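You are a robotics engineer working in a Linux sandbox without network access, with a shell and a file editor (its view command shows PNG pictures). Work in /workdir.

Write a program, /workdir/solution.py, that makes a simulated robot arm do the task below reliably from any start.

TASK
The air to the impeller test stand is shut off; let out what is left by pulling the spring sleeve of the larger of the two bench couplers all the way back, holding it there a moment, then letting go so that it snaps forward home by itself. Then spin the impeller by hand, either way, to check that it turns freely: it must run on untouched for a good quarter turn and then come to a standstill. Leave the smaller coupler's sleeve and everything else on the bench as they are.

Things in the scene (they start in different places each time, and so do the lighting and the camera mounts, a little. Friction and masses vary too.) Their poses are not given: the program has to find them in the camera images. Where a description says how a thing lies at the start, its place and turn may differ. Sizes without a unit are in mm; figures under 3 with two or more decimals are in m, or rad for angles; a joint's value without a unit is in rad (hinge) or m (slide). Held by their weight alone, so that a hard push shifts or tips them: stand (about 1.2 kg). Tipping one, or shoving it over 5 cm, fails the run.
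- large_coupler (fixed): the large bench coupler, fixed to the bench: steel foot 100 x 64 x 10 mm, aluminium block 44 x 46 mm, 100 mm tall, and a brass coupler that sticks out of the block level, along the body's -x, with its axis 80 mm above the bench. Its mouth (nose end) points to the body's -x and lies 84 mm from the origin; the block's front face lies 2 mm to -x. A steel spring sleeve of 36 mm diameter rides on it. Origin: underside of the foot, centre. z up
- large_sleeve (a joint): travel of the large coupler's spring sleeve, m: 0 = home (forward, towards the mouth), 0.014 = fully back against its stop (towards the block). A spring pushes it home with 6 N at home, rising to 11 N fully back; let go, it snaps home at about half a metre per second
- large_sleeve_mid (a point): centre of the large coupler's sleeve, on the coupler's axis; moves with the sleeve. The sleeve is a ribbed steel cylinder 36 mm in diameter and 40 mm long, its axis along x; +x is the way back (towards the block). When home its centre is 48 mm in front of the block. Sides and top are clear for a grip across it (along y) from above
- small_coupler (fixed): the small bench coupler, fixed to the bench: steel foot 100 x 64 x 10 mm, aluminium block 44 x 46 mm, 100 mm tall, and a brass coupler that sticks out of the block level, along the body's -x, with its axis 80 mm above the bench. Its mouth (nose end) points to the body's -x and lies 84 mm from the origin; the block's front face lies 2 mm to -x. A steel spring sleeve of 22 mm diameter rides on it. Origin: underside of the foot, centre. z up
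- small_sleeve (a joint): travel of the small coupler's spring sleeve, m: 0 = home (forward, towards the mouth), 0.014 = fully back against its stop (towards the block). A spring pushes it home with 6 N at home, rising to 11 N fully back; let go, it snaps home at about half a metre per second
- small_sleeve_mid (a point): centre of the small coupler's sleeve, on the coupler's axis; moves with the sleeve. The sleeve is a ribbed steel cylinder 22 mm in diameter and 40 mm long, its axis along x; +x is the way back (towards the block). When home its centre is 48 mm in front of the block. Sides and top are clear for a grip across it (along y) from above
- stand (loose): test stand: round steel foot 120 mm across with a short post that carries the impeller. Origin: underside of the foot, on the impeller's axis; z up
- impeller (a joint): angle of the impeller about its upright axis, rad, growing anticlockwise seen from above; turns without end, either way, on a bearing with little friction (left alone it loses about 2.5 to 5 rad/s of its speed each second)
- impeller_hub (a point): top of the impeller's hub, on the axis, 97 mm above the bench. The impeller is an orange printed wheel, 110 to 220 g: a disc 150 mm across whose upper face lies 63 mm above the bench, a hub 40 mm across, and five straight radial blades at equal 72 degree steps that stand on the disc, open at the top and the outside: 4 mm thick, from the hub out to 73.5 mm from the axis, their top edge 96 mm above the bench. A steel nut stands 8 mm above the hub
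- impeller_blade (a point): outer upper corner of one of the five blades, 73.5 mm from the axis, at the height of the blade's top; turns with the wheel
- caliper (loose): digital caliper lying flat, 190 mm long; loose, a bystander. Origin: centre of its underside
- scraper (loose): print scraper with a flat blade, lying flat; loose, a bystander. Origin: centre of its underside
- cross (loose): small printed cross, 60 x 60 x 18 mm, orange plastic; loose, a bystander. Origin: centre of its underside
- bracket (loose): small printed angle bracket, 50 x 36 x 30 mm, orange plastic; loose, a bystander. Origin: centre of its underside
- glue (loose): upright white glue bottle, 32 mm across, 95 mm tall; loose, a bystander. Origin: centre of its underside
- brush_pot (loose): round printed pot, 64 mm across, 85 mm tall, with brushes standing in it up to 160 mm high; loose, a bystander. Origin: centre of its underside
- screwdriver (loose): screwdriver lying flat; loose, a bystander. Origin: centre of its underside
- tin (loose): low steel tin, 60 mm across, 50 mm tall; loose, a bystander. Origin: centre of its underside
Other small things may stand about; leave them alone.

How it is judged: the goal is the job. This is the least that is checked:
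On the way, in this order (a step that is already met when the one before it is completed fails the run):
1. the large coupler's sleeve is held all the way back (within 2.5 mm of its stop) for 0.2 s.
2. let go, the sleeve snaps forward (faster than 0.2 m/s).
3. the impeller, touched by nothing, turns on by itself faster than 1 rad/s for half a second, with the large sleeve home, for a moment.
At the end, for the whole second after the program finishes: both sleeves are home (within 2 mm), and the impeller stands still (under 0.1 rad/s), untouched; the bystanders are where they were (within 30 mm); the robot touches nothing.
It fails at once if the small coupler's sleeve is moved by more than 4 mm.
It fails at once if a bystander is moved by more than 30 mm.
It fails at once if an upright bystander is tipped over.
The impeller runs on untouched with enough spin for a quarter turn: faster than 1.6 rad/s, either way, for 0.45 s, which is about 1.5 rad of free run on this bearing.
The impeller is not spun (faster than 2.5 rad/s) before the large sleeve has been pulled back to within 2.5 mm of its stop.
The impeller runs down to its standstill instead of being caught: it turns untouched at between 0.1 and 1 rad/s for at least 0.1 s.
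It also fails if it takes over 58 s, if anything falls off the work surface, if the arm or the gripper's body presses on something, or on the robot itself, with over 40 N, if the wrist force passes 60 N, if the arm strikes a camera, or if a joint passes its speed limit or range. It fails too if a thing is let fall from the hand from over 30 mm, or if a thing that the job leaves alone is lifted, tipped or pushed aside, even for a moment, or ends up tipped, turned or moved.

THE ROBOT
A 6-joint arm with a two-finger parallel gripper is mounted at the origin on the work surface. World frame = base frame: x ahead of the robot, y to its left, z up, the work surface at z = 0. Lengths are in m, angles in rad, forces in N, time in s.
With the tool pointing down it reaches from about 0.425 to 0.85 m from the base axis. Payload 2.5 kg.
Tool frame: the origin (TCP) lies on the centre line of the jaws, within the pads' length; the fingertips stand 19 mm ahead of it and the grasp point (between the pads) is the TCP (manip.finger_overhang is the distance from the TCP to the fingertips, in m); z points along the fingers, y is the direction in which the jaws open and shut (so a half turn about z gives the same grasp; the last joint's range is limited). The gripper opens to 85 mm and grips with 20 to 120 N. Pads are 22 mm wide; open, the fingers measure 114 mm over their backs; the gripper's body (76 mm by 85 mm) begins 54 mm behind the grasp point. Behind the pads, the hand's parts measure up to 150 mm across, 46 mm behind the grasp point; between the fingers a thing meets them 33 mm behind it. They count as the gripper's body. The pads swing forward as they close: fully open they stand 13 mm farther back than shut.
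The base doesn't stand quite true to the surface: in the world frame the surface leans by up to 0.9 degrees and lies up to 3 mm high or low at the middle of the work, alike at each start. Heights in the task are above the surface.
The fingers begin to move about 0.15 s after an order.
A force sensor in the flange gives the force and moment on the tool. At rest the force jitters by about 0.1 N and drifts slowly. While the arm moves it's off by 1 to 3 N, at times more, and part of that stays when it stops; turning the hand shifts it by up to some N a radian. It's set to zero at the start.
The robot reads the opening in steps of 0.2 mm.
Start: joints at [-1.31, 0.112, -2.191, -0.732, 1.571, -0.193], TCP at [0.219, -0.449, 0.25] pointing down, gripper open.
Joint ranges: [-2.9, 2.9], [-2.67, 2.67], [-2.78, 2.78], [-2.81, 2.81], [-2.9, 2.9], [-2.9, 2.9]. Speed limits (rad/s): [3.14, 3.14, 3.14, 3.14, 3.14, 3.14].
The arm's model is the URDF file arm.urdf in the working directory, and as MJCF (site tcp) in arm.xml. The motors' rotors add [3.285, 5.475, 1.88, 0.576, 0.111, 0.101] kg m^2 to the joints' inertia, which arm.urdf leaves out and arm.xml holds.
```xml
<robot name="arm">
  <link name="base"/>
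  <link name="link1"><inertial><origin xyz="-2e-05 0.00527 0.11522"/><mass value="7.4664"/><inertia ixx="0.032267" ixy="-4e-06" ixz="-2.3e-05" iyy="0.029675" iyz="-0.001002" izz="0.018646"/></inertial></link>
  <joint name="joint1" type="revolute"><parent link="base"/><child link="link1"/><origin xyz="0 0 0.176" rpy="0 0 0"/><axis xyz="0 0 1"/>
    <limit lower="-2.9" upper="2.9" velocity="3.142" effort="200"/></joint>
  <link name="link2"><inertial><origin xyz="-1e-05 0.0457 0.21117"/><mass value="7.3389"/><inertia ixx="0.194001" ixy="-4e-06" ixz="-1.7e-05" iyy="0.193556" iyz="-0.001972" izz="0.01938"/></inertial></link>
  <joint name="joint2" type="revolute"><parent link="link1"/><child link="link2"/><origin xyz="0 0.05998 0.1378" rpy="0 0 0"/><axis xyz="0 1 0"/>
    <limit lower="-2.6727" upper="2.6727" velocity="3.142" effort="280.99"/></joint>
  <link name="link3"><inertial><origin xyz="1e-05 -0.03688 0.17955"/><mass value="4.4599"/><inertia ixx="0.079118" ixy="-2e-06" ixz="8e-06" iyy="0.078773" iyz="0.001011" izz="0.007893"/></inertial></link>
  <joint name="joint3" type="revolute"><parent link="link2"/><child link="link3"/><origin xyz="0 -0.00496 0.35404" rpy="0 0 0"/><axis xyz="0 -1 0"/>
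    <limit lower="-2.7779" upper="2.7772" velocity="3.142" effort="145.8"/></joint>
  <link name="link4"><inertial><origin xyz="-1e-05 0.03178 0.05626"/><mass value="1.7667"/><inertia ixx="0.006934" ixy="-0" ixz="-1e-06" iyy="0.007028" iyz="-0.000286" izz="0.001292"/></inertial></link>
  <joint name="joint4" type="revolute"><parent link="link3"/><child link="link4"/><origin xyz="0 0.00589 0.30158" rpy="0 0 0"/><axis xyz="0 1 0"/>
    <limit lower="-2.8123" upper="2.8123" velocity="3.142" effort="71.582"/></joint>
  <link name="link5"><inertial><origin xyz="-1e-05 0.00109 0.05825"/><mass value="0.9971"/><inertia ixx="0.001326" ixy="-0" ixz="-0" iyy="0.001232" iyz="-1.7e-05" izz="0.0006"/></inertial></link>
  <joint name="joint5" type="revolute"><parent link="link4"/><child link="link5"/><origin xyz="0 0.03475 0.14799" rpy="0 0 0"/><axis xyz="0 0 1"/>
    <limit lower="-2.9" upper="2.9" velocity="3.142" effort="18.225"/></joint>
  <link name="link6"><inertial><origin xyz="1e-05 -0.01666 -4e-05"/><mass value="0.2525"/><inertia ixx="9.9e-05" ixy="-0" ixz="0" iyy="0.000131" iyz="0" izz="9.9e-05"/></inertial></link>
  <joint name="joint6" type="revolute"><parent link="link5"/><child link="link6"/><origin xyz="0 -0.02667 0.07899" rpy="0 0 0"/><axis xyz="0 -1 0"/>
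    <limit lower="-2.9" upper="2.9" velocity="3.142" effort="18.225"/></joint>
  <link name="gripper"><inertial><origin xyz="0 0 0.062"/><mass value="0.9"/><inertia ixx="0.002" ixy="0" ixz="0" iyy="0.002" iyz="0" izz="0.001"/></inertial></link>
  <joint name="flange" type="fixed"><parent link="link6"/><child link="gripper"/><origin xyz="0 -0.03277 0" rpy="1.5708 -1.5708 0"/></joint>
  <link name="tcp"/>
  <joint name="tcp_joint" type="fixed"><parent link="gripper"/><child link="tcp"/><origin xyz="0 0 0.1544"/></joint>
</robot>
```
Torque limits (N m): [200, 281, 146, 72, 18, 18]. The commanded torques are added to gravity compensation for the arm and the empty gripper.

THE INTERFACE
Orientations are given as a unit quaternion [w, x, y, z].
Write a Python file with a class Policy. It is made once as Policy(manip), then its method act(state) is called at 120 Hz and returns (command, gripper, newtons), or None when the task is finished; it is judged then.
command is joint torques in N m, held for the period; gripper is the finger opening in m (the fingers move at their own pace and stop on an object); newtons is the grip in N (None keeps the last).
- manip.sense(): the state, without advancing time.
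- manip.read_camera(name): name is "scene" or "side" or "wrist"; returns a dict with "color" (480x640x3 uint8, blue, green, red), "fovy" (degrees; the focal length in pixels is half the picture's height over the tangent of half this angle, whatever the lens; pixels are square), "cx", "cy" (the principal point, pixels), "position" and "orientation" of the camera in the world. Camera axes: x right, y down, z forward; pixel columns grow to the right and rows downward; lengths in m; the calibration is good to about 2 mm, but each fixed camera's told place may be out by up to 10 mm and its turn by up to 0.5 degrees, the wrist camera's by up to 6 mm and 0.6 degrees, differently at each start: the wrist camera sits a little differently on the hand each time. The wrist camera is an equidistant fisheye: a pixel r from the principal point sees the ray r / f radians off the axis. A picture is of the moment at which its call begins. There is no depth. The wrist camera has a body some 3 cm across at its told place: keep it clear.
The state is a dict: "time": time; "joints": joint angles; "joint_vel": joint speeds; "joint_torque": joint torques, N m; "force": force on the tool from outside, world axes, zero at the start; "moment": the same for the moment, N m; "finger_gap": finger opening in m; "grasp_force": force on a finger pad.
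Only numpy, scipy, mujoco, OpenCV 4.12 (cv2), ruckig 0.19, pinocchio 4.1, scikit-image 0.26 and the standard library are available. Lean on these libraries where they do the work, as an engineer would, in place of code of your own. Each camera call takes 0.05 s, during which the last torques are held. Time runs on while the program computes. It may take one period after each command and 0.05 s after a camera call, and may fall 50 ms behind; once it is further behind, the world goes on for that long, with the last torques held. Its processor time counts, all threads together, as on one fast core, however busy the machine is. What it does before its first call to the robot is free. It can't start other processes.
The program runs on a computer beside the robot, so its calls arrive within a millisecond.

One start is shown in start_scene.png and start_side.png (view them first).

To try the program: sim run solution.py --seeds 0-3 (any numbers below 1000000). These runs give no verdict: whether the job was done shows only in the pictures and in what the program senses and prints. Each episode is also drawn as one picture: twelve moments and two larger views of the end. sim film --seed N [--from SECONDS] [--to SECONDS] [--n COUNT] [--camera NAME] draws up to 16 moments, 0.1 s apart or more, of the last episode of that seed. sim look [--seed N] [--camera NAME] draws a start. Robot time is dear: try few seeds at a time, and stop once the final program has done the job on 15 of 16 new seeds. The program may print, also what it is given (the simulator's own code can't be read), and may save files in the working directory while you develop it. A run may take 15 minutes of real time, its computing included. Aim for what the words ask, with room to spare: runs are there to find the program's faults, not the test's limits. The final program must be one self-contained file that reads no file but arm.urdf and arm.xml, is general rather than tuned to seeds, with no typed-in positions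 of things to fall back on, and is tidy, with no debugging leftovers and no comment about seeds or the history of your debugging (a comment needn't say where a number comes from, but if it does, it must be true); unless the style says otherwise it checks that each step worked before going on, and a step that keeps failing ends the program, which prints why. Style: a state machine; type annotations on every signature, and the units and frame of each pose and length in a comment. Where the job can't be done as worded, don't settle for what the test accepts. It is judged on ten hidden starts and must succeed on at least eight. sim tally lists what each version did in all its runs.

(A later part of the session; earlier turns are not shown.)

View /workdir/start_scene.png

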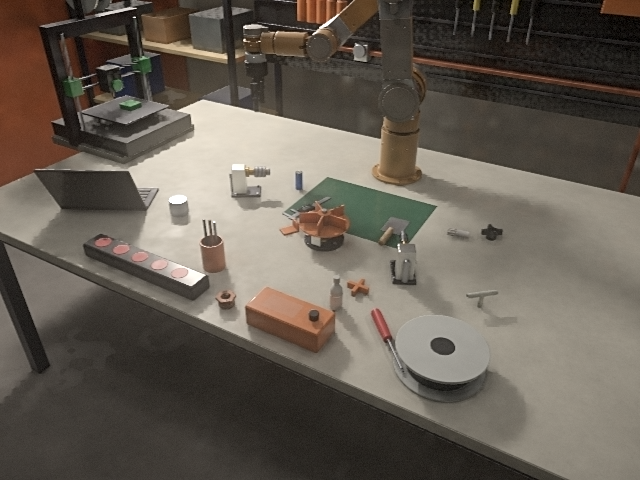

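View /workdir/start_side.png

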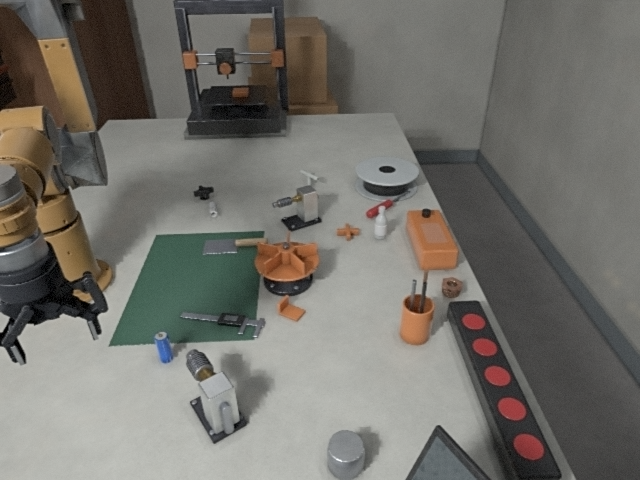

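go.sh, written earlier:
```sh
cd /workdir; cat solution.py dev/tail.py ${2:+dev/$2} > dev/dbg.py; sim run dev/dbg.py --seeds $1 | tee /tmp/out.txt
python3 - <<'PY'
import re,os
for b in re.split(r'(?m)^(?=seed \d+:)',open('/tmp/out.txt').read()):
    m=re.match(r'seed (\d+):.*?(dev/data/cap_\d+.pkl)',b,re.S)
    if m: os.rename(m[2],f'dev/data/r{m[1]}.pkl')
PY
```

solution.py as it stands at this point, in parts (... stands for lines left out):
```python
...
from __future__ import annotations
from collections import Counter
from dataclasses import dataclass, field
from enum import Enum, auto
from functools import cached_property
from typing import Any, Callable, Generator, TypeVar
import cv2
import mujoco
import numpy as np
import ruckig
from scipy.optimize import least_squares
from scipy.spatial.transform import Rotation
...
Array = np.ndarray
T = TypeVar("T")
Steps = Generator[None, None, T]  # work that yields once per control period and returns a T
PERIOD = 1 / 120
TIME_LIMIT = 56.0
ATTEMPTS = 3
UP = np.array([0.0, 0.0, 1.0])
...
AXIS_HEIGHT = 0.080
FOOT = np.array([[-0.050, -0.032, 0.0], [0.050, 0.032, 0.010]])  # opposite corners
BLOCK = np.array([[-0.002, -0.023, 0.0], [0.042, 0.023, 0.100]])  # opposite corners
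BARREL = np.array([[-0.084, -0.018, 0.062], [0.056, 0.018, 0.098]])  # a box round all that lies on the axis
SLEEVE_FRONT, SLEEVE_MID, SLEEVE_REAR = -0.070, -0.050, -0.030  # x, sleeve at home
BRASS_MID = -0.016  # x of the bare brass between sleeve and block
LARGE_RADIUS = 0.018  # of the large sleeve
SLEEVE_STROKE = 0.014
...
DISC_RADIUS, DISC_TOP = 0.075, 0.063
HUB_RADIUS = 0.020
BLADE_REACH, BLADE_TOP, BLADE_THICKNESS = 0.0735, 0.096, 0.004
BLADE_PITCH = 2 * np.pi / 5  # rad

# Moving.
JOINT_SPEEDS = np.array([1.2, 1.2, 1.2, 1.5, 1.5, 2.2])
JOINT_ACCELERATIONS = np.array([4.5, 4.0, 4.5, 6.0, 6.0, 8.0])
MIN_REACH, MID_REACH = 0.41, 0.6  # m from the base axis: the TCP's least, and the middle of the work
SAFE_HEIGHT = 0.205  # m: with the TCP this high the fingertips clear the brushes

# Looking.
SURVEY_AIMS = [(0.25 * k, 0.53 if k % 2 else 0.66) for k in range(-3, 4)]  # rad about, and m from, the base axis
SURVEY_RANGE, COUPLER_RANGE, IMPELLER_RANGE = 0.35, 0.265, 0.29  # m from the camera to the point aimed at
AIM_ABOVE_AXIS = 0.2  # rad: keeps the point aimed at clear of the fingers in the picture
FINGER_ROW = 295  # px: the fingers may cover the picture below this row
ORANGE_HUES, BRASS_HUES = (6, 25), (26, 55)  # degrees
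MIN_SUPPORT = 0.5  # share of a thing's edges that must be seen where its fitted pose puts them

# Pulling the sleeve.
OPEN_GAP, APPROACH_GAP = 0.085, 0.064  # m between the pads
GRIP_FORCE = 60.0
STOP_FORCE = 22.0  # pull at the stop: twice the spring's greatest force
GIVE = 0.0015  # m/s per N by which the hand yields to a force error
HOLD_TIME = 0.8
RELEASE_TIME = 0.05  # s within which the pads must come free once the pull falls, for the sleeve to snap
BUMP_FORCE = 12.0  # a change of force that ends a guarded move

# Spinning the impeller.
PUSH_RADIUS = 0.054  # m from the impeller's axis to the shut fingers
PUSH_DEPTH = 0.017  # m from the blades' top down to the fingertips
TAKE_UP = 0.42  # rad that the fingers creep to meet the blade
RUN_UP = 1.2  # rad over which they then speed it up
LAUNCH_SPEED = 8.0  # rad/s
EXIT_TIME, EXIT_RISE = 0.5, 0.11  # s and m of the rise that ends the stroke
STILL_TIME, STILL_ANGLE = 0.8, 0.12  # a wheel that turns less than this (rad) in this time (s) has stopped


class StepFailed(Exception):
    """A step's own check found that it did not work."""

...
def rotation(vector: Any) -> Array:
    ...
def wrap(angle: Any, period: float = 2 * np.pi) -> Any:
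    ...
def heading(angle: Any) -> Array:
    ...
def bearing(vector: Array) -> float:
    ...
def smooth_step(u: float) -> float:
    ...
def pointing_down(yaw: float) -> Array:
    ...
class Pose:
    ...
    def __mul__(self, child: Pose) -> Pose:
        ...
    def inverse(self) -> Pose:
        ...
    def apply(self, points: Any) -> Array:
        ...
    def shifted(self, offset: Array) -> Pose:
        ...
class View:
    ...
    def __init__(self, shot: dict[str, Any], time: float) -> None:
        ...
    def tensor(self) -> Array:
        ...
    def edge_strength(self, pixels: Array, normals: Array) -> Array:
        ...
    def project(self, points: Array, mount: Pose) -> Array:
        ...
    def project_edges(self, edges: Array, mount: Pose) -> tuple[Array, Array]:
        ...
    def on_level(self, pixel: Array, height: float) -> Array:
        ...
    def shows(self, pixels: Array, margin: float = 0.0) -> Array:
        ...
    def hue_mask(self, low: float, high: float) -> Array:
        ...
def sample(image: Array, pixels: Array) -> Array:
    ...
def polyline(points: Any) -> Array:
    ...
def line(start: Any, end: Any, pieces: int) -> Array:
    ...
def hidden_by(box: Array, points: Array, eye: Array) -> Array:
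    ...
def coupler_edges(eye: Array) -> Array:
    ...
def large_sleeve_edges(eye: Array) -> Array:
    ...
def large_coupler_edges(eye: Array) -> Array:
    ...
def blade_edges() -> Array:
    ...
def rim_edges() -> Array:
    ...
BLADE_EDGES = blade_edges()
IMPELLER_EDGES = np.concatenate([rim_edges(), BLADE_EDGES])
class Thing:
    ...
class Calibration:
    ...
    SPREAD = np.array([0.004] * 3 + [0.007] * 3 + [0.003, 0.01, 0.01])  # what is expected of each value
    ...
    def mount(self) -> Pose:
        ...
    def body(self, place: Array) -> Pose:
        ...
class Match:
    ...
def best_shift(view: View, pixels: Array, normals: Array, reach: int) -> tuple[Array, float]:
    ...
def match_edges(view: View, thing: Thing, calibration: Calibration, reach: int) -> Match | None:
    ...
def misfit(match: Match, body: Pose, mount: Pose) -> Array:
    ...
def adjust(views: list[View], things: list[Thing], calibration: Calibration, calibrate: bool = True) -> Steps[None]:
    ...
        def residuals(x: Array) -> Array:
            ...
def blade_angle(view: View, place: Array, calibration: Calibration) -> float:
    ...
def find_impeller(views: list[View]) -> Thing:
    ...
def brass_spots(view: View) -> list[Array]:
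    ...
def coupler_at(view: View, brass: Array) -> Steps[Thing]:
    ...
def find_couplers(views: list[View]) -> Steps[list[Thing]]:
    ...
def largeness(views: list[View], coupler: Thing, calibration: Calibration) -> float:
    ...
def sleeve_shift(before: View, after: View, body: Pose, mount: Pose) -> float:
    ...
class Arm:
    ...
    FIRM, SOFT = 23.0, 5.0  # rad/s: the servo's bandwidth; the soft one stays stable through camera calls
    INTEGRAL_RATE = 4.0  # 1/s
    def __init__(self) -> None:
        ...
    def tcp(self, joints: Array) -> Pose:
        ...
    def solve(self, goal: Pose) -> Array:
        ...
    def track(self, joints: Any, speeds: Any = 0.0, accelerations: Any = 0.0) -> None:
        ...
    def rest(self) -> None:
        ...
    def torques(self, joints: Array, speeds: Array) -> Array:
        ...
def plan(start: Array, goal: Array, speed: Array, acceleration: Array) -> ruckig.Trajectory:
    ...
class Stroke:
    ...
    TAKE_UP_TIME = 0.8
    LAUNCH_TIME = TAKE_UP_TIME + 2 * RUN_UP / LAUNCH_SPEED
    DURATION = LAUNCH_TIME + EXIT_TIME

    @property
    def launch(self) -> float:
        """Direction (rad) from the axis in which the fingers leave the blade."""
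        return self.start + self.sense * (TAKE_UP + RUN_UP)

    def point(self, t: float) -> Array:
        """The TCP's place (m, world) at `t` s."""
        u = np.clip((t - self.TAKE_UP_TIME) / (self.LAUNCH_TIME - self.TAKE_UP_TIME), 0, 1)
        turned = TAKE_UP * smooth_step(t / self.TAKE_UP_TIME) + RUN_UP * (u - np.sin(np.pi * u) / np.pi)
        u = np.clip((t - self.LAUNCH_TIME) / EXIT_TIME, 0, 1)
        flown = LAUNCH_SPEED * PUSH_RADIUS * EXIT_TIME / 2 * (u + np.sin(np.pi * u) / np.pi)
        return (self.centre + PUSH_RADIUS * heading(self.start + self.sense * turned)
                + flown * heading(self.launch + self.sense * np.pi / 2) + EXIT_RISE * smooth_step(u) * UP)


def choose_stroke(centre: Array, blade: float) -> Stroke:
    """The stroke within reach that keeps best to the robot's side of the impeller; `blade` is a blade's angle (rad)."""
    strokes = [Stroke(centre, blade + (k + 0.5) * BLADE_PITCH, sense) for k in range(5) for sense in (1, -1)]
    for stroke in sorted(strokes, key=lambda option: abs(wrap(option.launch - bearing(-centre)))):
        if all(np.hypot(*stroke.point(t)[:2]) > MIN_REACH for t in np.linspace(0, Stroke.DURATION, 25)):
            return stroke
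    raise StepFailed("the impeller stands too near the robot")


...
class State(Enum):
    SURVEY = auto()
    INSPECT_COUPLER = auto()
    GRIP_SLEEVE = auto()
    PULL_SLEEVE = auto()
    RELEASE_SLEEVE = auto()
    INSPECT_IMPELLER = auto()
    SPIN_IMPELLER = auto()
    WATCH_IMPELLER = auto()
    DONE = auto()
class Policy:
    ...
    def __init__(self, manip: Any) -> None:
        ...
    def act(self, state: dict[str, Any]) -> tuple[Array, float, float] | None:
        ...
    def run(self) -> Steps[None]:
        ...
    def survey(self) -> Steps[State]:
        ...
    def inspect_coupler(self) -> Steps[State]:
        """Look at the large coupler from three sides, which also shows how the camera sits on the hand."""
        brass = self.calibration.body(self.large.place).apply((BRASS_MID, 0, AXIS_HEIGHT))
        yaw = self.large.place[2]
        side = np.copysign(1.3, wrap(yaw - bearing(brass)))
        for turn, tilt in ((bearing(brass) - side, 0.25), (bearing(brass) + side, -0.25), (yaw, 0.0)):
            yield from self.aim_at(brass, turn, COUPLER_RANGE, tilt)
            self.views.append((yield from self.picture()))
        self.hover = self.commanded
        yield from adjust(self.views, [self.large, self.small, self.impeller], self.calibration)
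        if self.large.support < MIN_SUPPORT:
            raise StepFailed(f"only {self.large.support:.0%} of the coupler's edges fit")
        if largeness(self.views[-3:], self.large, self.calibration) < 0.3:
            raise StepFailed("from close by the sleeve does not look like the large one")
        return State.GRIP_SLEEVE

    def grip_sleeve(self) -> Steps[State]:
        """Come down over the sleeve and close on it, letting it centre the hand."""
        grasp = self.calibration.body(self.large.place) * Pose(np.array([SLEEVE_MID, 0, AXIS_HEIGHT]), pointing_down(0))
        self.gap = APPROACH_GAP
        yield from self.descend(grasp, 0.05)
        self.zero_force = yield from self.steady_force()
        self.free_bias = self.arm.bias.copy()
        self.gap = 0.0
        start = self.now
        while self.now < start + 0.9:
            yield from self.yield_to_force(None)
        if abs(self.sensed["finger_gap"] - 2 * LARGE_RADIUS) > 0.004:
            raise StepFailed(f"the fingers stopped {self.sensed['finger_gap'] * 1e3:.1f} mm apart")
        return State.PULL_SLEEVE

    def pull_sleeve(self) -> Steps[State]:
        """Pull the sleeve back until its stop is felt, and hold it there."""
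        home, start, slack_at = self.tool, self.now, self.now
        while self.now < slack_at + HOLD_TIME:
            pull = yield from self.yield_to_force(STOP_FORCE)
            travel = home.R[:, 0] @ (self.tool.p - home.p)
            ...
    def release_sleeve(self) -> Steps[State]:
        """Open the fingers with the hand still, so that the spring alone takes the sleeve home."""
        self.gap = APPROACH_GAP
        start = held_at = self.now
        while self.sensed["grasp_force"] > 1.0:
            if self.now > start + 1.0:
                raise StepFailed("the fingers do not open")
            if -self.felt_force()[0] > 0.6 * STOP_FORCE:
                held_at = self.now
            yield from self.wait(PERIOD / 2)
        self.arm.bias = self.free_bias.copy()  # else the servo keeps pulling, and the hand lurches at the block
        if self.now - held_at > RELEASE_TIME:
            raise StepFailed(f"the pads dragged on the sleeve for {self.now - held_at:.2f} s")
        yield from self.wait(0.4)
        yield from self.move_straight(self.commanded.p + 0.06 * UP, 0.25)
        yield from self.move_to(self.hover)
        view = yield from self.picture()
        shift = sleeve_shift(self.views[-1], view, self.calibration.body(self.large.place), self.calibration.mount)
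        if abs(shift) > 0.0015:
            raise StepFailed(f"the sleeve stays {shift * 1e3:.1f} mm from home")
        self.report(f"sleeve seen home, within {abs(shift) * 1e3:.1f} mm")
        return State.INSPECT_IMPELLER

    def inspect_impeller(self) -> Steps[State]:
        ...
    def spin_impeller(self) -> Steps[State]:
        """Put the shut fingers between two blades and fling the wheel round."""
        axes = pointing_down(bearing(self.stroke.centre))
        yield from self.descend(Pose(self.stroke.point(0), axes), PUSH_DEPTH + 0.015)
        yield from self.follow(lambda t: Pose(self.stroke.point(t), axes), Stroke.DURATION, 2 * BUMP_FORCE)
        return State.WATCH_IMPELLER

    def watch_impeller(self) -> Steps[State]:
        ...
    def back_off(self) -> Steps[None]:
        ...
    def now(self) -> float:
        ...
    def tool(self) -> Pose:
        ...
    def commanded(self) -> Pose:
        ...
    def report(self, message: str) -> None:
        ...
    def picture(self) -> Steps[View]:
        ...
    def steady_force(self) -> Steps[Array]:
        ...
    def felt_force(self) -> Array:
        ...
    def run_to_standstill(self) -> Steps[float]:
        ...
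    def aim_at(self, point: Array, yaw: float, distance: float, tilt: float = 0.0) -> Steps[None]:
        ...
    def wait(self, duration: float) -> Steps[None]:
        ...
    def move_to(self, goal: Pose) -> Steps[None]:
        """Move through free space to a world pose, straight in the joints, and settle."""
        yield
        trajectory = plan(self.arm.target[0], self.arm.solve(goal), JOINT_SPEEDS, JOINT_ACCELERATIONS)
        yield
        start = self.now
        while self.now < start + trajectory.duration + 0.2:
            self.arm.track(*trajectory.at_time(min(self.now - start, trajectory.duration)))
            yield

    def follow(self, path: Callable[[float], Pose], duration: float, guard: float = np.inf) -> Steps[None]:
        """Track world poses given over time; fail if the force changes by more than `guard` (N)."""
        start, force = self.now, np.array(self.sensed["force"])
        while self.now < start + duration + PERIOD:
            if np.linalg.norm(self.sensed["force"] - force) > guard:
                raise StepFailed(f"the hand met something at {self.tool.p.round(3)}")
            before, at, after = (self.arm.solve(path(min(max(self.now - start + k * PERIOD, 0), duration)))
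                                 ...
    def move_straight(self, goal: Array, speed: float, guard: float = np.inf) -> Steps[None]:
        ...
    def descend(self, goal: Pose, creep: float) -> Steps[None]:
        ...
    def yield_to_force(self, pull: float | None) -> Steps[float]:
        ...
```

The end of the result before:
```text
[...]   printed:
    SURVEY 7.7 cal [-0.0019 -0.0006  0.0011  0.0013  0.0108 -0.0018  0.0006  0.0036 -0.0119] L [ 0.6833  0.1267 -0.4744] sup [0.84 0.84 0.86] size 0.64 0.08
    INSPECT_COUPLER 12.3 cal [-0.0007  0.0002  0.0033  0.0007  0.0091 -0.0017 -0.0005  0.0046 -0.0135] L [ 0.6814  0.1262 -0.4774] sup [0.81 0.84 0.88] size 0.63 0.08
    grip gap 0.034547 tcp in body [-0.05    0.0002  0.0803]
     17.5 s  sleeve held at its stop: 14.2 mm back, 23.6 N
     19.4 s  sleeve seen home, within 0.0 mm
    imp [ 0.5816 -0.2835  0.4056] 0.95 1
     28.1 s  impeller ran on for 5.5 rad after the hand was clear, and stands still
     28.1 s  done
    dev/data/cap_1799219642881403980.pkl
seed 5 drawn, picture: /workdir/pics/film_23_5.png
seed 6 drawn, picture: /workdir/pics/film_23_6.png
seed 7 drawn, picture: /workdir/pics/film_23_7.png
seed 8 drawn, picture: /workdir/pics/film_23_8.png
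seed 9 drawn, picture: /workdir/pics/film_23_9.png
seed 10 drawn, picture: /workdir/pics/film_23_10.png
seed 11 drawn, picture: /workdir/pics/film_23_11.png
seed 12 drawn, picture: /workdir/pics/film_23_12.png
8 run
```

```bash
cd /workdir; cat > dev/mg.py <<'EOF'
import sys,pickle; sys.path[:0]=['/workdir','/workdir/dev']
from solution import *
np.set_printoptions(precision=1,suppress=True,linewidth=200)
a=Arm()
for sd in sys.argv[1:]:
    shots,log,ex=pickle.load(open(f'dev/data/r{sd}.pkl','rb')); l=np.array(log); N=dict(ex['notes']); t=l[:,0]; cal=Calibration(ex['cal']); b=cal.body(ex['large'])
    w=[s for s in shots if s['state']=='WATCH_IMPELLER']; vs=[View(s,0) for s in w]
    an=np.unwrap([blade_angle(v,ex['impeller'],cal) for v in vs],period=BLADE_PITCH); tt=np.array([s['t'] for s in w])-N['WATCH_IMPELLER']+.5
    pf=np.polyfit(tt,abs(an-an[0]),2); px=vs[0].project(cal.body(ex['impeller']).apply(.09*UP),cal.mount)
    h=l[(t>N['RELEASE_SLEEVE']-.8)&(t<N['RELEASE_SLEEVE'])]; f0=l[np.searchsorted(t,N['PULL_SLEEVE']-.95),13:16]; fh=(h[:,13:16]-f0)@b.R
    r=l[(t>N['RELEASE_SLEEVE'])&(t<N['RELEASE_SLEEVE']+.5)]; P=np.array([b.inverse().apply(a.tcp(x[1:7]).p) for x in r])*1e3
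    s=l[(t>N['WATCH_IMPELLER']-1.65)&(t<N['WATCH_IMPELLER'])]; df=np.linalg.norm(s[:,13:16]-s[0,13:16],axis=1); jf=np.linalg.norm(np.diff(s[:,13:16],axis=0),axis=1)
    err=max(np.linalg.norm(a.tcp(x[1:7]).p-a.tcp(x[7:13]).p) for x in s)
    dsc=l[(t>N['WATCH_IMPELLER']-3.3)&(t<N['WATCH_IMPELLER']-1.65)]; 
    rr=min(np.hypot(*a.tcp(x[1:7]).p[:2]) for x in l[::5])
    tr=l[(t<N['GRIP_SLEEVE'])|((t>N['INSPECT_IMPELLER'])&(t<N['SPIN_IMPELLER']))]; zmin=min(a.tcp(x[1:7]).p[2] for x in tr[::3])
    print(sd,f"w(0.8s after launch) {pf[1]+2*pf[0]*.8:.1f} dec {-2*pf[0]:.1f} px {px} hold {-fh[:,0].max():.0f}..{-fh[:,0].min():.0f} side {abs(fh[:,1:]).max(0)} lurch {np.ptp(P,axis=0)} strokeF {df.max():.1f} jump {jf.max():.1f}@{s[jf.argmax(),0]-N['WATCH_IMPELLER']+.5:.2f} err {err*1e3:.1f} descF {np.linalg.norm(dsc[:,13:16]-dsc[0,13:16],axis=1).max():.1f} rmin {rr:.3f} zmin {zmin:.3f} q {abs(l[:,1:7]).max(0)}")
EOF
python3 dev/mg.py 5 6 7 8 9 10 11 12
python3 - <<'EOF'
import sys,pickle; sys.path[:0]=['/workdir']
from solution import *
sh=pickle.load(open('dev/data/s1.pkl','rb'))[0][0]; v=View(sh,0); cam=Arm().tcp(sh['q']).inverse()*v.told
for r in (.42,.44,.45,.46,.47,.48,.5,.6,.72):
    o=[]
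    for bl in np.linspace(0,BLADE_PITCH,24):
        c=np.array([r,0,.098])
        try: st=choose_stroke(c,bl)
        except StepFailed: o.append((np.nan,)*3); continue
        v.told=Pose(st.point(Stroke.DURATION),pointing_down(0))*cam
        o.append((*v.project(c,Calibration().mount),abs(wrap(st.launch-np.pi))))
    o=np.array(o); print(r,np.isnan(o).any(),np.nanmin(o,0).round(1),np.nanmax(o,0).round(1))
EOF
```

```text
5 w(0.8s after launch) 5.4 dec 4.4 px [442.5 136.3] hold 18..28 side [1.  5.2] lurch [7.4 1.3 4.7] strokeF 8.0 jump 4.1@-0.19 err 3.1 descF 2.6 rmin 0.457 zmin 0.205 q [1.3 0.7 2.5 1.6 1.8 1.8]
6 w(0.8s after launch) 4.6 dec 4.6 px [139.8 178.9] hold 19..28 side [0.9 4.9] lurch [5.7 1.  5.2] strokeF 6.4 jump 3.6@-0.18 err 2.9 descF 1.9 rmin 0.490 zmin 0.205 q [1.3 0.8 2.3 1.4 1.8 1.7]
7 w(0.8s after launch) 3.8 dec 5.4 px [135.6 190.8] hold 18..26 side [0.7 5.8] lurch [6.7 0.8 5.6] strokeF 5.5 jump 2.7@0.00 err 2.9 descF 2.7 rmin 0.490 zmin 0.205 q [1.3 0.8 2.3 1.4 1.8 1.8]
8 w(0.8s after launch) 6.1 dec 3.7 px [450.5 166.7] hold 18..27 side [2.1 5.7] lurch [6.8 1.9 4. ] strokeF 9.2 jump 6.2@-0.17 err 2.9 descF 2.3 rmin 0.490 zmin 0.205 q [1.3 0.7 2.2 1.3 1.6 1.4]
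9 w(0.8s after launch) 4.0 dec 5.1 px [465.1 188.8] hold 18..25 side [1.2 4.4] lurch [6.8 1.4 5.7] strokeF 5.4 jump 2.7@-0.18 err 2.5 descF 2.7 rmin 0.490 zmin 0.205 q [1.3 0.7 2.3 1.3 1.6 1.4]
10 w(0.8s after launch) 4.5 dec 4.2 px [456.7 228.3] hold 18..26 side [2.7 5. ] lurch [7.7 2.3 4.9] strokeF 6.4 jump 4.2@-0.15 err 2.9 descF 2.1 rmin 0.490 zmin 0.205 q [1.3 0.8 2.3 1.4 1.8 1.8]
11 w(0.8s after launch) 4.6 dec 3.4 px [332.8 381.8] hold 18..25 side [0.8 5.6] lurch [6.1 1.2 6.9] strokeF 6.8 jump 4.1@-0.18 err 2.6 descF 2.0 rmin 0.415 zmin 0.205 q [1.3 0.7 2.6 1.6 1.6 1.4]
12 w(0.8s after launch) 5.8 dec 4.3 px [140.4 162.5] hold 18..24 side [2.8 7.1] lurch [7.9 2.7 6.5] strokeF 7.1 jump 3.3@0.00 err 2.7 descF 2.4 rmin 0.490 zmin 0.205 q [1.3 0.9 2.2 1.1 1.8 1.7]
0.42 True [130.7 211.9   2.5] [468.5 330.7   3.1]
0.44 False [130.7 184.5   2.3] [468.5 352.4   2.9]
0.45 False [130.8 175.4   2.3] [468.  379.1   2.9]
0.46 False [130.8 157.6   2. ] [468.  384.    2.5]
0.47 False [130.7 147.4   0. ] [468.5 316.8   1. ]
0.48 False [130.7 130.7   0. ] [4.685e+02 2.293e+02 4.000e-01]
0.5 False [130.7 130.7   0. ] [4.685e+02 2.293e+02 4.000e-01]
0.6 False [130.7 130.7   0. ] [4.685e+02 2.293e+02 4.000e-01]
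0.72 False [130.7 130.7   0. ] [4.685e+02 2.293e+02 4.000e-01]
```

```bash
cd /workdir; cat > dev/rel.py <<'EOF'
import sys,pickle; sys.path[:0]=['/workdir','/workdir/dev']
from solution import *
np.set_printoptions(precision=1,suppress=True,linewidth=200)
shots,log,ex=pickle.load(open(f'dev/data/r{sys.argv[1]}.pkl','rb')); l=np.array(log); a=Arm(); N=dict(ex['notes'])
b=Calibration(ex['cal']).body(ex['large']); t=l[:,0]; f0=l[np.searchsorted(t,N['PULL_SLEEVE']-.95),13:16]
def row(r): print(f"{r[0]:.3f}",(b.inverse().apply(a.tcp(r[1:7]).p))*1e3,(b.inverse().apply(a.tcp(r[7:13]).p))*1e3,'F',b.R.T@(r[13:16]-f0),f"gap {r[16]*1e3:.1f} gf {r[17]:.1f}")
for r in l[(t>N['PULL_SLEEVE'])&(t<N['RELEASE_SLEEVE']+.13)][::10]: row(r)
for r in l[(t>N['RELEASE_SLEEVE']+0.13)&(t<N['RELEASE_SLEEVE']+0.55)][::2]: row(r)
EOF
python3 dev/rel.py 10
```

```text
15.842 [-49.9  -0.   80.4] [-49.7  -0.6  80.3] F [-1.1  0.7 -1.7] gap 34.5 gf 62.8
15.925 [-49.5  -0.   80.4] [-48.   -0.6  80.4] F [-6.6 -0.4  1.3] gap 34.5 gf 63.1
16.008 [-48.   -0.   80.4] [-46.3  -0.7  80.5] F [-7.1 -0.   0.5] gap 34.5 gf 62.9
16.092 [-46.4  -0.   80.4] [-44.7  -0.6  80.5] F [-7.7  0.3 -1.3] gap 34.5 gf 62.8
16.175 [-44.5   0.   80.4] [-43.   -0.7  80.3] F [-8.7 -1.  -1.2] gap 34.5 gf 62.8
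16.258 [-42.6   0.   80.4] [-41.3  -0.8  80.3] F [-8.8 -0.6 -0.5] gap 34.5 gf 62.8
16.342 [-40.8   0.1  80.4] [-39.7  -0.8  80.3] F [-9.5 -0.6 -0.1] gap 34.5 gf 62.9
16.425 [-39.2   0.1  80.4] [-38.2  -0.9  80.3] F [-10.   -0.2   0.5] gap 34.5 gf 62.9
16.508 [-37.7   0.1  80.4] [-36.7  -1.   80.4] F [-10.8  -0.3   0.2] gap 34.5 gf 63.0
16.592 [-36.4   0.1  80.4] [-35.3  -1.   80.5] F [-11.   -0.5   0.4] gap 34.5 gf 63.0
16.675 [-35.8   0.1  80.4] [-34.3  -1.2  81. ] F [-16.2  -1.6   4.8] gap 34.5 gf 63.4
16.758 [-35.8   0.1  80.4] [-33.7  -1.3  81.6] F [-17.8   0.1   3.9] gap 34.5 gf 63.3
16.842 [-35.8   0.1  80.4] [-33.3  -1.3  82. ] F [-20.   -0.2   3. ] gap 34.5 gf 63.1
16.925 [-35.8   0.1  80.4] [-33.1  -1.3  82.1] F [-21.    0.4   1.2] gap 34.5 gf 62.9
17.008 [-35.7   0.1  80.4] [-33.   -1.2  82.1] F [-22.1   0.5  -0.8] gap 34.5 gf 62.8
17.092 [-35.8   0.1  80.4] [-33.   -1.2  82. ] F [-22.8   0.7  -1.2] gap 34.5 gf 62.8
17.175 [-35.7   0.1  80.4] [-33.2  -1.1  81.9] F [-24.2   0.7  -1. ] gap 34.5 gf 62.8
17.258 [-35.7   0.   80.4] [-33.5  -0.9  81.8] F [-24.6   1.4  -1.2] gap 34.5 gf 62.8
17.342 [-35.7   0.   80.4] [-33.8  -0.7  81.6] F [-24.9   2.   -1.5] gap 34.5 gf 62.8
17.425 [-35.7   0.   80.4] [-34.1  -0.4  81.5] F [-24.2   2.4  -1.7] gap 34.5 gf 62.7
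17.508 [-35.7   0.   80.4] [-34.4  -0.1  81.1] F [-24.3   2.7  -5. ] gap 34.5 gf 62.3
17.592 [-35.7   0.1  80.4] [-34.6   0.   80.9] F [-26.7   0.8  -3.4] gap 34.5 gf 62.5
17.675 [-35.7   0.1  80.4] [-34.6   0.   80.9] F [-27.8   0.9  -4.4] gap 34.5 gf 62.4
17.692 [-35.7   0.1  80.4] [-34.6   0.   80.9] F [-27.9   0.9  -3.9] gap 34.5 gf 62.4
17.708 [-35.7   0.1  80.4] [-34.6   0.   80.9] F [-27.7   0.9  -3.8] gap 34.5 gf 62.4
17.725 [-35.6  -0.1  80.4] [-34.6   0.   80.9] F [-16.    8.7 -12.9] gap 36.1 gf 5.7
17.742 [-33.3  -1.   81.3] [-34.6   0.   80.9] F [-4.6  0.6 -2.8] gap 38.2 gf 0.5
17.758 [-30.5  -1.4  83.1] [-34.6   0.   80.9] F [ 1.8 -2.9  1.3] gap 40.5 gf 0.0
17.775 [-28.6  -1.   84.5] [-34.6   0.   80.9] F [ 3.3 -0.4  3.6] gap 42.8 gf 0.0
17.792 [-28.   -0.7  85.1] [-34.6   0.   80.9] F [ 4.4 -0.6  4.6] gap 45.4 gf 0.0
17.808 [-28.9  -0.4  84.6] [-34.6   0.   80.9] F [ 3.3 -0.5  3.8] gap 47.9 gf 0.0
17.825 [-30.6  -0.1  83.5] [-34.6   0.   80.9] F [0.9 1.  2.3] gap 50.4 gf 0.0
17.842 [-32.5   0.1  82.1] [-34.6   0.   80.9] F [-0.4  0.9 -0.5] gap 52.7 gf 0.0
17.858 [-34.1   0.2  81. ] [-34.6   0.   80.9] F [-2.2  0.7 -2.2] gap 55.2 gf 0.0
17.875 [-35.    0.3  80.4] [-34.6   0.   80.9] F [-1.9 -0.2 -2.2] gap 57.7 gf 0.0
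17.892 [-35.1   0.4  80.3] [-34.6   0.   80.9] F [-0.9 -0.9 -1.5] gap 60.0 gf 0.0
17.908 [-34.9   0.5  80.6] [-34.6   0.   80.9] F [ 0.4 -1.3 -0.4] gap 62.5 gf 0.0
17.925 [-34.4   0.7  81. ] [-34.6   0.   80.9] F [ 1.  -1.2  0.6] gap 63.5 gf 0.0
17.942 [-34.1   0.8  81.4] [-34.6   0.   80.9] F [ 1.4 -1.1  1.5] gap 63.9 gf 0.0
17.958 [-34.    0.9  81.5] [-34.6   0.   80.9] F [ 1.  -1.1  1.5] gap 63.9 gf 0.0
17.975 [-34.2   0.9  81.4] [-34.6   0.   80.9] F [ 1.  -0.9  1.3] gap 64.1 gf 0.0
17.992 [-34.5   0.8  81.1] [-34.6   0.   80.9] F [ 0.6 -0.6  0.6] gap 64.1 gf 0.0
18.008 [-34.8   0.7  80.9] [-34.6   0.   80.9] F [-0.1 -0.7  0.1] gap 64.1 gf 0.0
18.025 [-34.9   0.7  80.7] [-34.6   0.   80.9] F [-0.3 -0.5  0.2] gap 64.1 gf 0.0
18.042 [-35.    0.7  80.7] [-34.6   0.   80.9] F [-0.3 -0.9  0.1] gap 64.1 gf 0.0
18.058 [-34.9   0.7  80.8] [-34.6   0.   80.9] F [-0.1 -0.5  0.1] gap 64.1 gf 0.0
18.075 [-34.8   0.7  80.9] [-34.6   0.   80.9] F [-0.3 -0.8  0.4] gap 64.1 gf 0.0
18.092 [-34.7   0.7  81. ] [-34.6   0.   80.9] F [ 0.  -0.5  0.5] gap 64.1 gf 0.0
```

```bash
cd /workdir; python3 - <<'EOF'
s=open('solution.py').read()
def rep(a,b):
    global s
    assert s.count(a)==1,a
    s=s.replace(a,b)
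def cut(a,b,new):
    global s
    i=s.index(a); j=s.index(b,i); s=s[:i]+new+s[j:]
rep("STOP_FORCE = 22.0  # pull at the stop: twice the spring's greatest force\n","SPRING_FORCE = 11.0  # of the sleeve's spring, fully back\nSTOP_FORCE, RELEASE_FORCE = 20.0, 14.0  # the pull that proves the stop, and the pull on letting go\n")
cut('''        self.gap = APPROACH_GAP
        start = held_at''','''        if self.now - held_at''','''        start = self.now
        while self.now < start + 0.7:
            yield from self.yield_to_force(RELEASE_FORCE)
        self.gap = APPROACH_GAP
        start = held_at = self.now
        while self.sensed["grasp_force"] > 0.05 * GRIP_FORCE:
            if self.now > start + 1.0:
                raise StepFailed("the fingers do not open")
            if -self.felt_force()[0] > 0.7 * SPRING_FORCE:
                held_at = self.now
            yield from self.wait(PERIOD / 2)
        self.arm.bias = self.free_bias.copy()  # else the servo keeps pulling, and the hand lurches at the block
''')
rep('"""Open the fingers with the hand still, so that the spring alone takes the sleeve home."""','"""Ease the pull and open the fingers where they are, so that the spring alone takes the sleeve home."""')
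rep('''    def point(self, t: float) -> Array:
''','''    @property
    def yaw(self) -> float:
        """The hand's yaw (rad): as near to straight outwards as leaves the wheel in the camera's view at the end."""
        to_wheel = bearing(self.centre - self.point(self.DURATION))
        return to_wheel - float(np.clip(wrap(to_wheel - bearing(self.centre)), -VIEW_ANGLE, VIEW_ANGLE))

    def point(self, t: float) -> Array:
''')
rep('''        if all(np.hypot(*stroke.point(t)[:2]) > MIN_REACH for t in np.linspace(0, Stroke.DURATION, 25)):
''','''        nearest = min(np.hypot(*stroke.point(t)[:2]) for t in np.linspace(0, Stroke.DURATION, 50))
        if nearest > MIN_REACH and abs(wrap(stroke.yaw - bearing(centre))) < MAX_TURN:
''')
rep("axes = pointing_down(bearing(self.stroke.centre))","axes = pointing_down(self.stroke.yaw)")
rep("side = np.copysign(1.3, wrap","side = np.copysign(MAX_TURN, wrap")
rep("SAFE_HEIGHT = 0.205","MAX_TURN = 1.3  # rad from straight outwards, where the hand's yaw is free: keeps the camera away from the arm\nSAFE_HEIGHT = 0.205")
rep("FINGER_ROW = 295","VIEW_ANGLE = 1.25  # rad from tool x, seen from above, within which the hand does not hide the wheel\nFINGER_ROW = 295")
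open('solution.py','w').write(s)
EOF
python3 - <<'EOF'
import sys,pickle,time; sys.path[:0]=['/workdir']
from solution import *
sh=pickle.load(open('dev/data/s1.pkl','rb'))[0][0]; v=View(sh,0); a=Arm(); cam=a.tcp(sh['q']).inverse()*v.told
for r in (.42,.43,.44,.45,.46,.47,.48,.5,.6,.72,.78):
    o=[]
    for bl in np.linspace(0,BLADE_PITCH,36):
        c=np.array([r,0,.098])
        try: st=choose_stroke(c,bl)
        except StepFailed: o.append((np.nan,)*5); continue
        R=pointing_down(st.yaw); v.told=Pose(st.point(Stroke.DURATION),R)*cam
        a.target[0]=[-.19,.6,-2.3,-1.4,1.57,-.19]; ts=np.arange(.8,Stroke.DURATION,.02); Q=np.array([a.solve(Pose(st.point(t),R)) for t in ts])
        o.append((*v.project(c,Calibration().mount),abs(wrap(st.launch-np.pi)),abs(wrap(st.yaw)),abs(np.diff(Q,axis=0)).max()/.02))
    o=np.array(o); print(r,np.isnan(o[:,0]).sum(),np.nanmin(o,0).round(1),np.nanmax(o,0).round(1))
EOF
```

```text
0.42 4 [1.329e+02 1.917e+02 2.500e+00 1.000e-01 1.900e+00] [465.1 193.9   3.1   1.    2.3]
0.43 0 [132.9 191.7   2.4   0.    1.8] [465.1 193.9   3.1   1.2   2.3]
0.44 0 [132.9 181.1   2.3   0.    1.7] [465.1 193.9   2.9   1.2   2.3]
0.45 0 [132.9 169.2   2.2   0.    1.7] [465.1 193.9   2.9   1.1   2.3]
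0.46 0 [132.9 157.6   2.1   0.    1.7] [4.651e+02 1.939e+02 2.800e+00 4.000e-01 2.200e+00]
0.47 0 [132.9 145.7   0.    0.    2. ] [465.1 193.9   1.    0.8   2.6]
0.48 0 [132.9 129.3   0.    0.    2.1] [4.651e+02 1.939e+02 4.000e-01 2.000e-01 2.500e+00]
0.5 0 [132.9 129.3   0.    0.    2. ] [4.651e+02 1.939e+02 4.000e-01 2.000e-01 2.300e+00]
0.6 0 [132.9 129.3   0.    0.    1.5] [4.651e+02 1.939e+02 4.000e-01 2.000e-01 1.500e+00]
0.72 0 [132.9 129.3   0.    0.    1.1] [4.651e+02 1.939e+02 4.000e-01 2.000e-01 1.200e+00]
0.78 0 [132.9 129.3   0.    0.    1. ] [4.651e+02 1.939e+02 4.000e-01 2.000e-01 1.400e+00]
```

```bash
cd /workdir; python3 - <<'EOF'
s=open('solution.py').read()
def rep(a,b):
    global s
    assert s.count(a)==1,a
    s=s.replace(a,b)
rep('''        return (self.centre + PUSH_RADIUS * heading(self.start + self.sense * turned)
                + flown * heading(self.launch + self.sense * np.pi / 2) + EXIT_RISE * smooth_step(u) * UP)''','''        risen = EXIT_RISE * (1 - np.cos(np.pi * u)) / 2
        return (self.centre + PUSH_RADIUS * heading(self.start + self.sense * turned)
                + flown * heading(self.launch + self.sense * np.pi / 2) + risen * UP)''')
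rep("EXIT_TIME, EXIT_RISE = 0.5, 0.11","EXIT_TIME, EXIT_RISE = 0.55, 0.11")
rep("RUN_UP = 1.2  #","RUN_UP = 1.2  #")
open('solution.py','w').write(s)
EOF
cat > dev/st.py <<'EOF'
import sys,pickle,time; sys.path[:0]=['/workdir']
from solution import *
np.set_printoptions(precision=1,suppress=True,linewidth=200)
sh=pickle.load(open('dev/data/s1.pkl','rb'))[0][0]; v=View(sh,0); a=Arm(); cam=a.tcp(sh['q']).inverse()*v.told
for r in (.43,.44,.45,.46,.47,.48,.5,.6,.72,.78):
    o=[]
    for bl in np.linspace(0,BLADE_PITCH,36):
        c=np.array([r,0,.098])
        try: st=choose_stroke(c,bl)
        except StepFailed: o.append((np.nan,)*10); continue
        R=pointing_down(st.yaw); v.told=Pose(st.point(Stroke.DURATION),R)*cam
        a.target[0]=[-.19,.6,-2.3,-1.4,1.57,-.19]; ts=np.arange(.8,Stroke.DURATION,.02); Q=np.array([a.solve(Pose(st.point(t),R)) for t in ts])
        o.append((*v.project(c,Calibration().mount),abs(wrap(st.launch-np.pi)),abs(wrap(st.yaw)),*abs(np.diff(Q,axis=0)).max(0)/.02))
    o=np.array(o); print(r,np.isnan(o[:,0]).sum(),np.nanmin(o,0)[:2],np.nanmax(o,0))
EOF
python3 dev/st.py; bash dev/go.sh 11,13,14,15
```

```text
0.43 0 [121.4 187.8] [477.6 190.2   3.1   1.1   0.9   1.7   0.9   1.7   0.    0.9]
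0.44 0 [121.4 182.6] [477.6 190.2   2.9   1.2   0.9   1.7   1.    1.7   0.    0.9]
0.45 0 [121.4 169.7] [477.6 190.2   2.9   1.1   0.9   1.7   1.    1.7   0.    0.9]
0.46 0 [121.4 157. ] [477.6 190.2   2.9   1.    0.9   1.7   1.1   1.7   0.    0.9]
0.47 0 [121.4 144.4] [477.6 190.2   1.    0.9   1.1   1.7   1.3   2.    0.    1.1]
0.48 0 [121.4 126.3] [477.6 190.2   0.4   0.3   1.    1.7   1.    1.9   0.    1. ]
0.5 0 [121.4 126.3] [477.6 190.2   0.4   0.3   1.    1.5   1.    1.7   0.    1. ]
0.6 0 [121.4 126.3] [477.6 190.2   0.4   0.3   0.8   1.    1.    1.2   0.    0.8]
0.72 0 [121.4 126.3] [477.6 190.2   0.4   0.3   0.7   0.7   1.2   1.    0.    0.7]
0.78 0 [121.4 126.3] [477.6 190.2   0.4   0.3   0.6   0.7   1.4   1.    0.    0.6]
seed 11: ran (30.74 s)
  peaks (forces smoothed over 0.04 s; joint_speed as a share of its limit): {'wrist_N': 21.39, 'joint_speed': 0.71}
  printed:
    SURVEY 7.6 cal [ 0.0033 -0.0079 -0.006   0.0048 -0.0071 -0.0018 -0.0005  0.0096 -0.0001] L [ 0.5006 -0.3644 -0.6222] sup [0.78 0.92 0.84] size 0.7 0.18
    INSPECT_COUPLER 12.8 cal [-0.0005 -0.0034 -0.001   0.0086 -0.0051 -0.006  -0.0022  0.0084 -0.0011] L [ 0.499  -0.3589 -0.6135] sup [0.79 0.9  0.84] size 0.66 0.17
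    grip gap 0.03474 tcp in body [-0.0499  0.0005  0.0804]
     18.1 s  sleeve held at its stop: 14.1 mm back, 20.9 N
     20.8 s  sleeve seen home, within 0.0 mm
    imp [0.3806 0.2572 1.219 ] 0.96 -1
     29.4 s  impeller ran on for 2.7 rad after the hand was clear, and stands still
     29.4 s  done
    dev/data/cap_1799219862598485044.pkl
seed 13: ran (30.74 s, 0.1 s of it while the program computed)
  peaks (forces smoothed over 0.04 s; joint_speed as a share of its limit): {'wrist_N': 21.41, 'joint_speed': 0.71}
  printed:
    SURVEY 7.7 cal [-0.0009 -0.0027  0.0001 -0.002  -0.0039 -0.0027  0.0003  0.0048 -0.0063] L [ 0.5283 -0.0897 -0.0984] sup [0.89 0.78 0.77] size 0.6 0.07
    INSPECT_COUPLER 12.6 cal [-0.0021 -0.0017  0.002  -0.0032 -0.0028 -0.0041 -0.0006  0.0046 -0.003 ] L [ 0.5265 -0.0886 -0.0982] sup [0.81 0.78 0.79] size 0.51 0.07
    grip gap 0.034547 tcp in body [-0.05   -0.      0.0803]
     18.0 s  sleeve held at its stop: 14.2 mm back, 21.6 N
     20.8 s  sleeve seen home, within 0.0 mm
    imp [ 0.4677 -0.3358  0.9255] 0.92 -1
     29.4 s  impeller ran on for 5.5 rad after the hand was clear, and stands still
     29.4 s  done
    dev/data/cap_1799219850978495837.pkl
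seed 14: ran (30.98 s, 0.06 s of it while the program computed)
  peaks (forces smoothed over 0.04 s; joint_speed as a share of its limit): {'wrist_N': 21.31, 'joint_speed': 0.71}
  printed:
    SURVEY 7.6 cal [-0.0014 -0.0069 -0.0025 -0.0025  0.0069  0.0009 -0.0005  0.0074  0.0007] L [0.6068 0.2434 0.3851] sup [0.89 0.85 0.79] size 0.72 0.08
    INSPECT_COUPLER 12.5 cal [-0.0018 -0.0043  0.0018 -0.0016  0.0066 -0.0005 -0.0024  0.0076  0.    ] L [0.6033 0.2426 0.3898] sup [0.87 0.86 0.79] size 0.73 0.1
    grip gap 0.034547 tcp in body [-0.0499  0.0002  0.0804]
     17.8 s  sleeve held at its stop: 14.1 mm back, 20.7 N
     20.5 s  sleeve seen home, within 0.0 mm
    imp [ 0.4773 -0.3268  1.2445] 0.93 -1
     29.6 s  impeller ran on for 5.9 rad after the hand was clear, and stands still
     29.6 s  done
    dev/data/cap_1799219853141143298.pkl
seed 15: ran (30.07 s, 0.05 s of it while the program computed)
  peaks (forces smoothed over 0.04 s; joint_speed as a share of its limit): {'wrist_N': 20.7, 'joint_speed': 0.71}
  printed:
    SURVEY 7.7 cal [ 0.0045 -0.0005  0.0003  0.0149  0.0076 -0.0008  0.0002  0.0068 -0.0074] L [ 0.6151 -0.3267 -0.1995] sup [0.91 0.89 0.8 ] size 0.71 0.08
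    INSPECT_COUPLER 12.6 cal [ 0.0049  0.0011  0.0059  0.0143  0.007  -0.0001 -0.0028  0.0065 -0.0066] L [ 0.6113 -0.3249 -0.213 ] sup [0.87 0.87 0.8 ] size 0.71 0.08
    grip gap 0.03474 tcp in body [-0.0497  0.0006  0.0805]
     18.0 s  sleeve held at its stop: 14.1 mm back, 20.6 N
     20.7 s  sleeve seen home, within 0.0 mm
    imp [0.4327 0.2305 0.2082] 0.95 1
     28.7 s  impeller ran on for 1.6 rad after the hand was clear, and stands still
     28.7 s  done
    dev/data/cap_1799219860588778664.pkl
seed 11 drawn, picture: /workdir/pics/film_27_11.png
seed 13 drawn, picture: /workdir/pics/film_27_13.png
seed 14 drawn, picture: /workdir/pics/film_27_14.png
seed 15 drawn, picture: /workdir/pics/film_27_15.png
4 run
```

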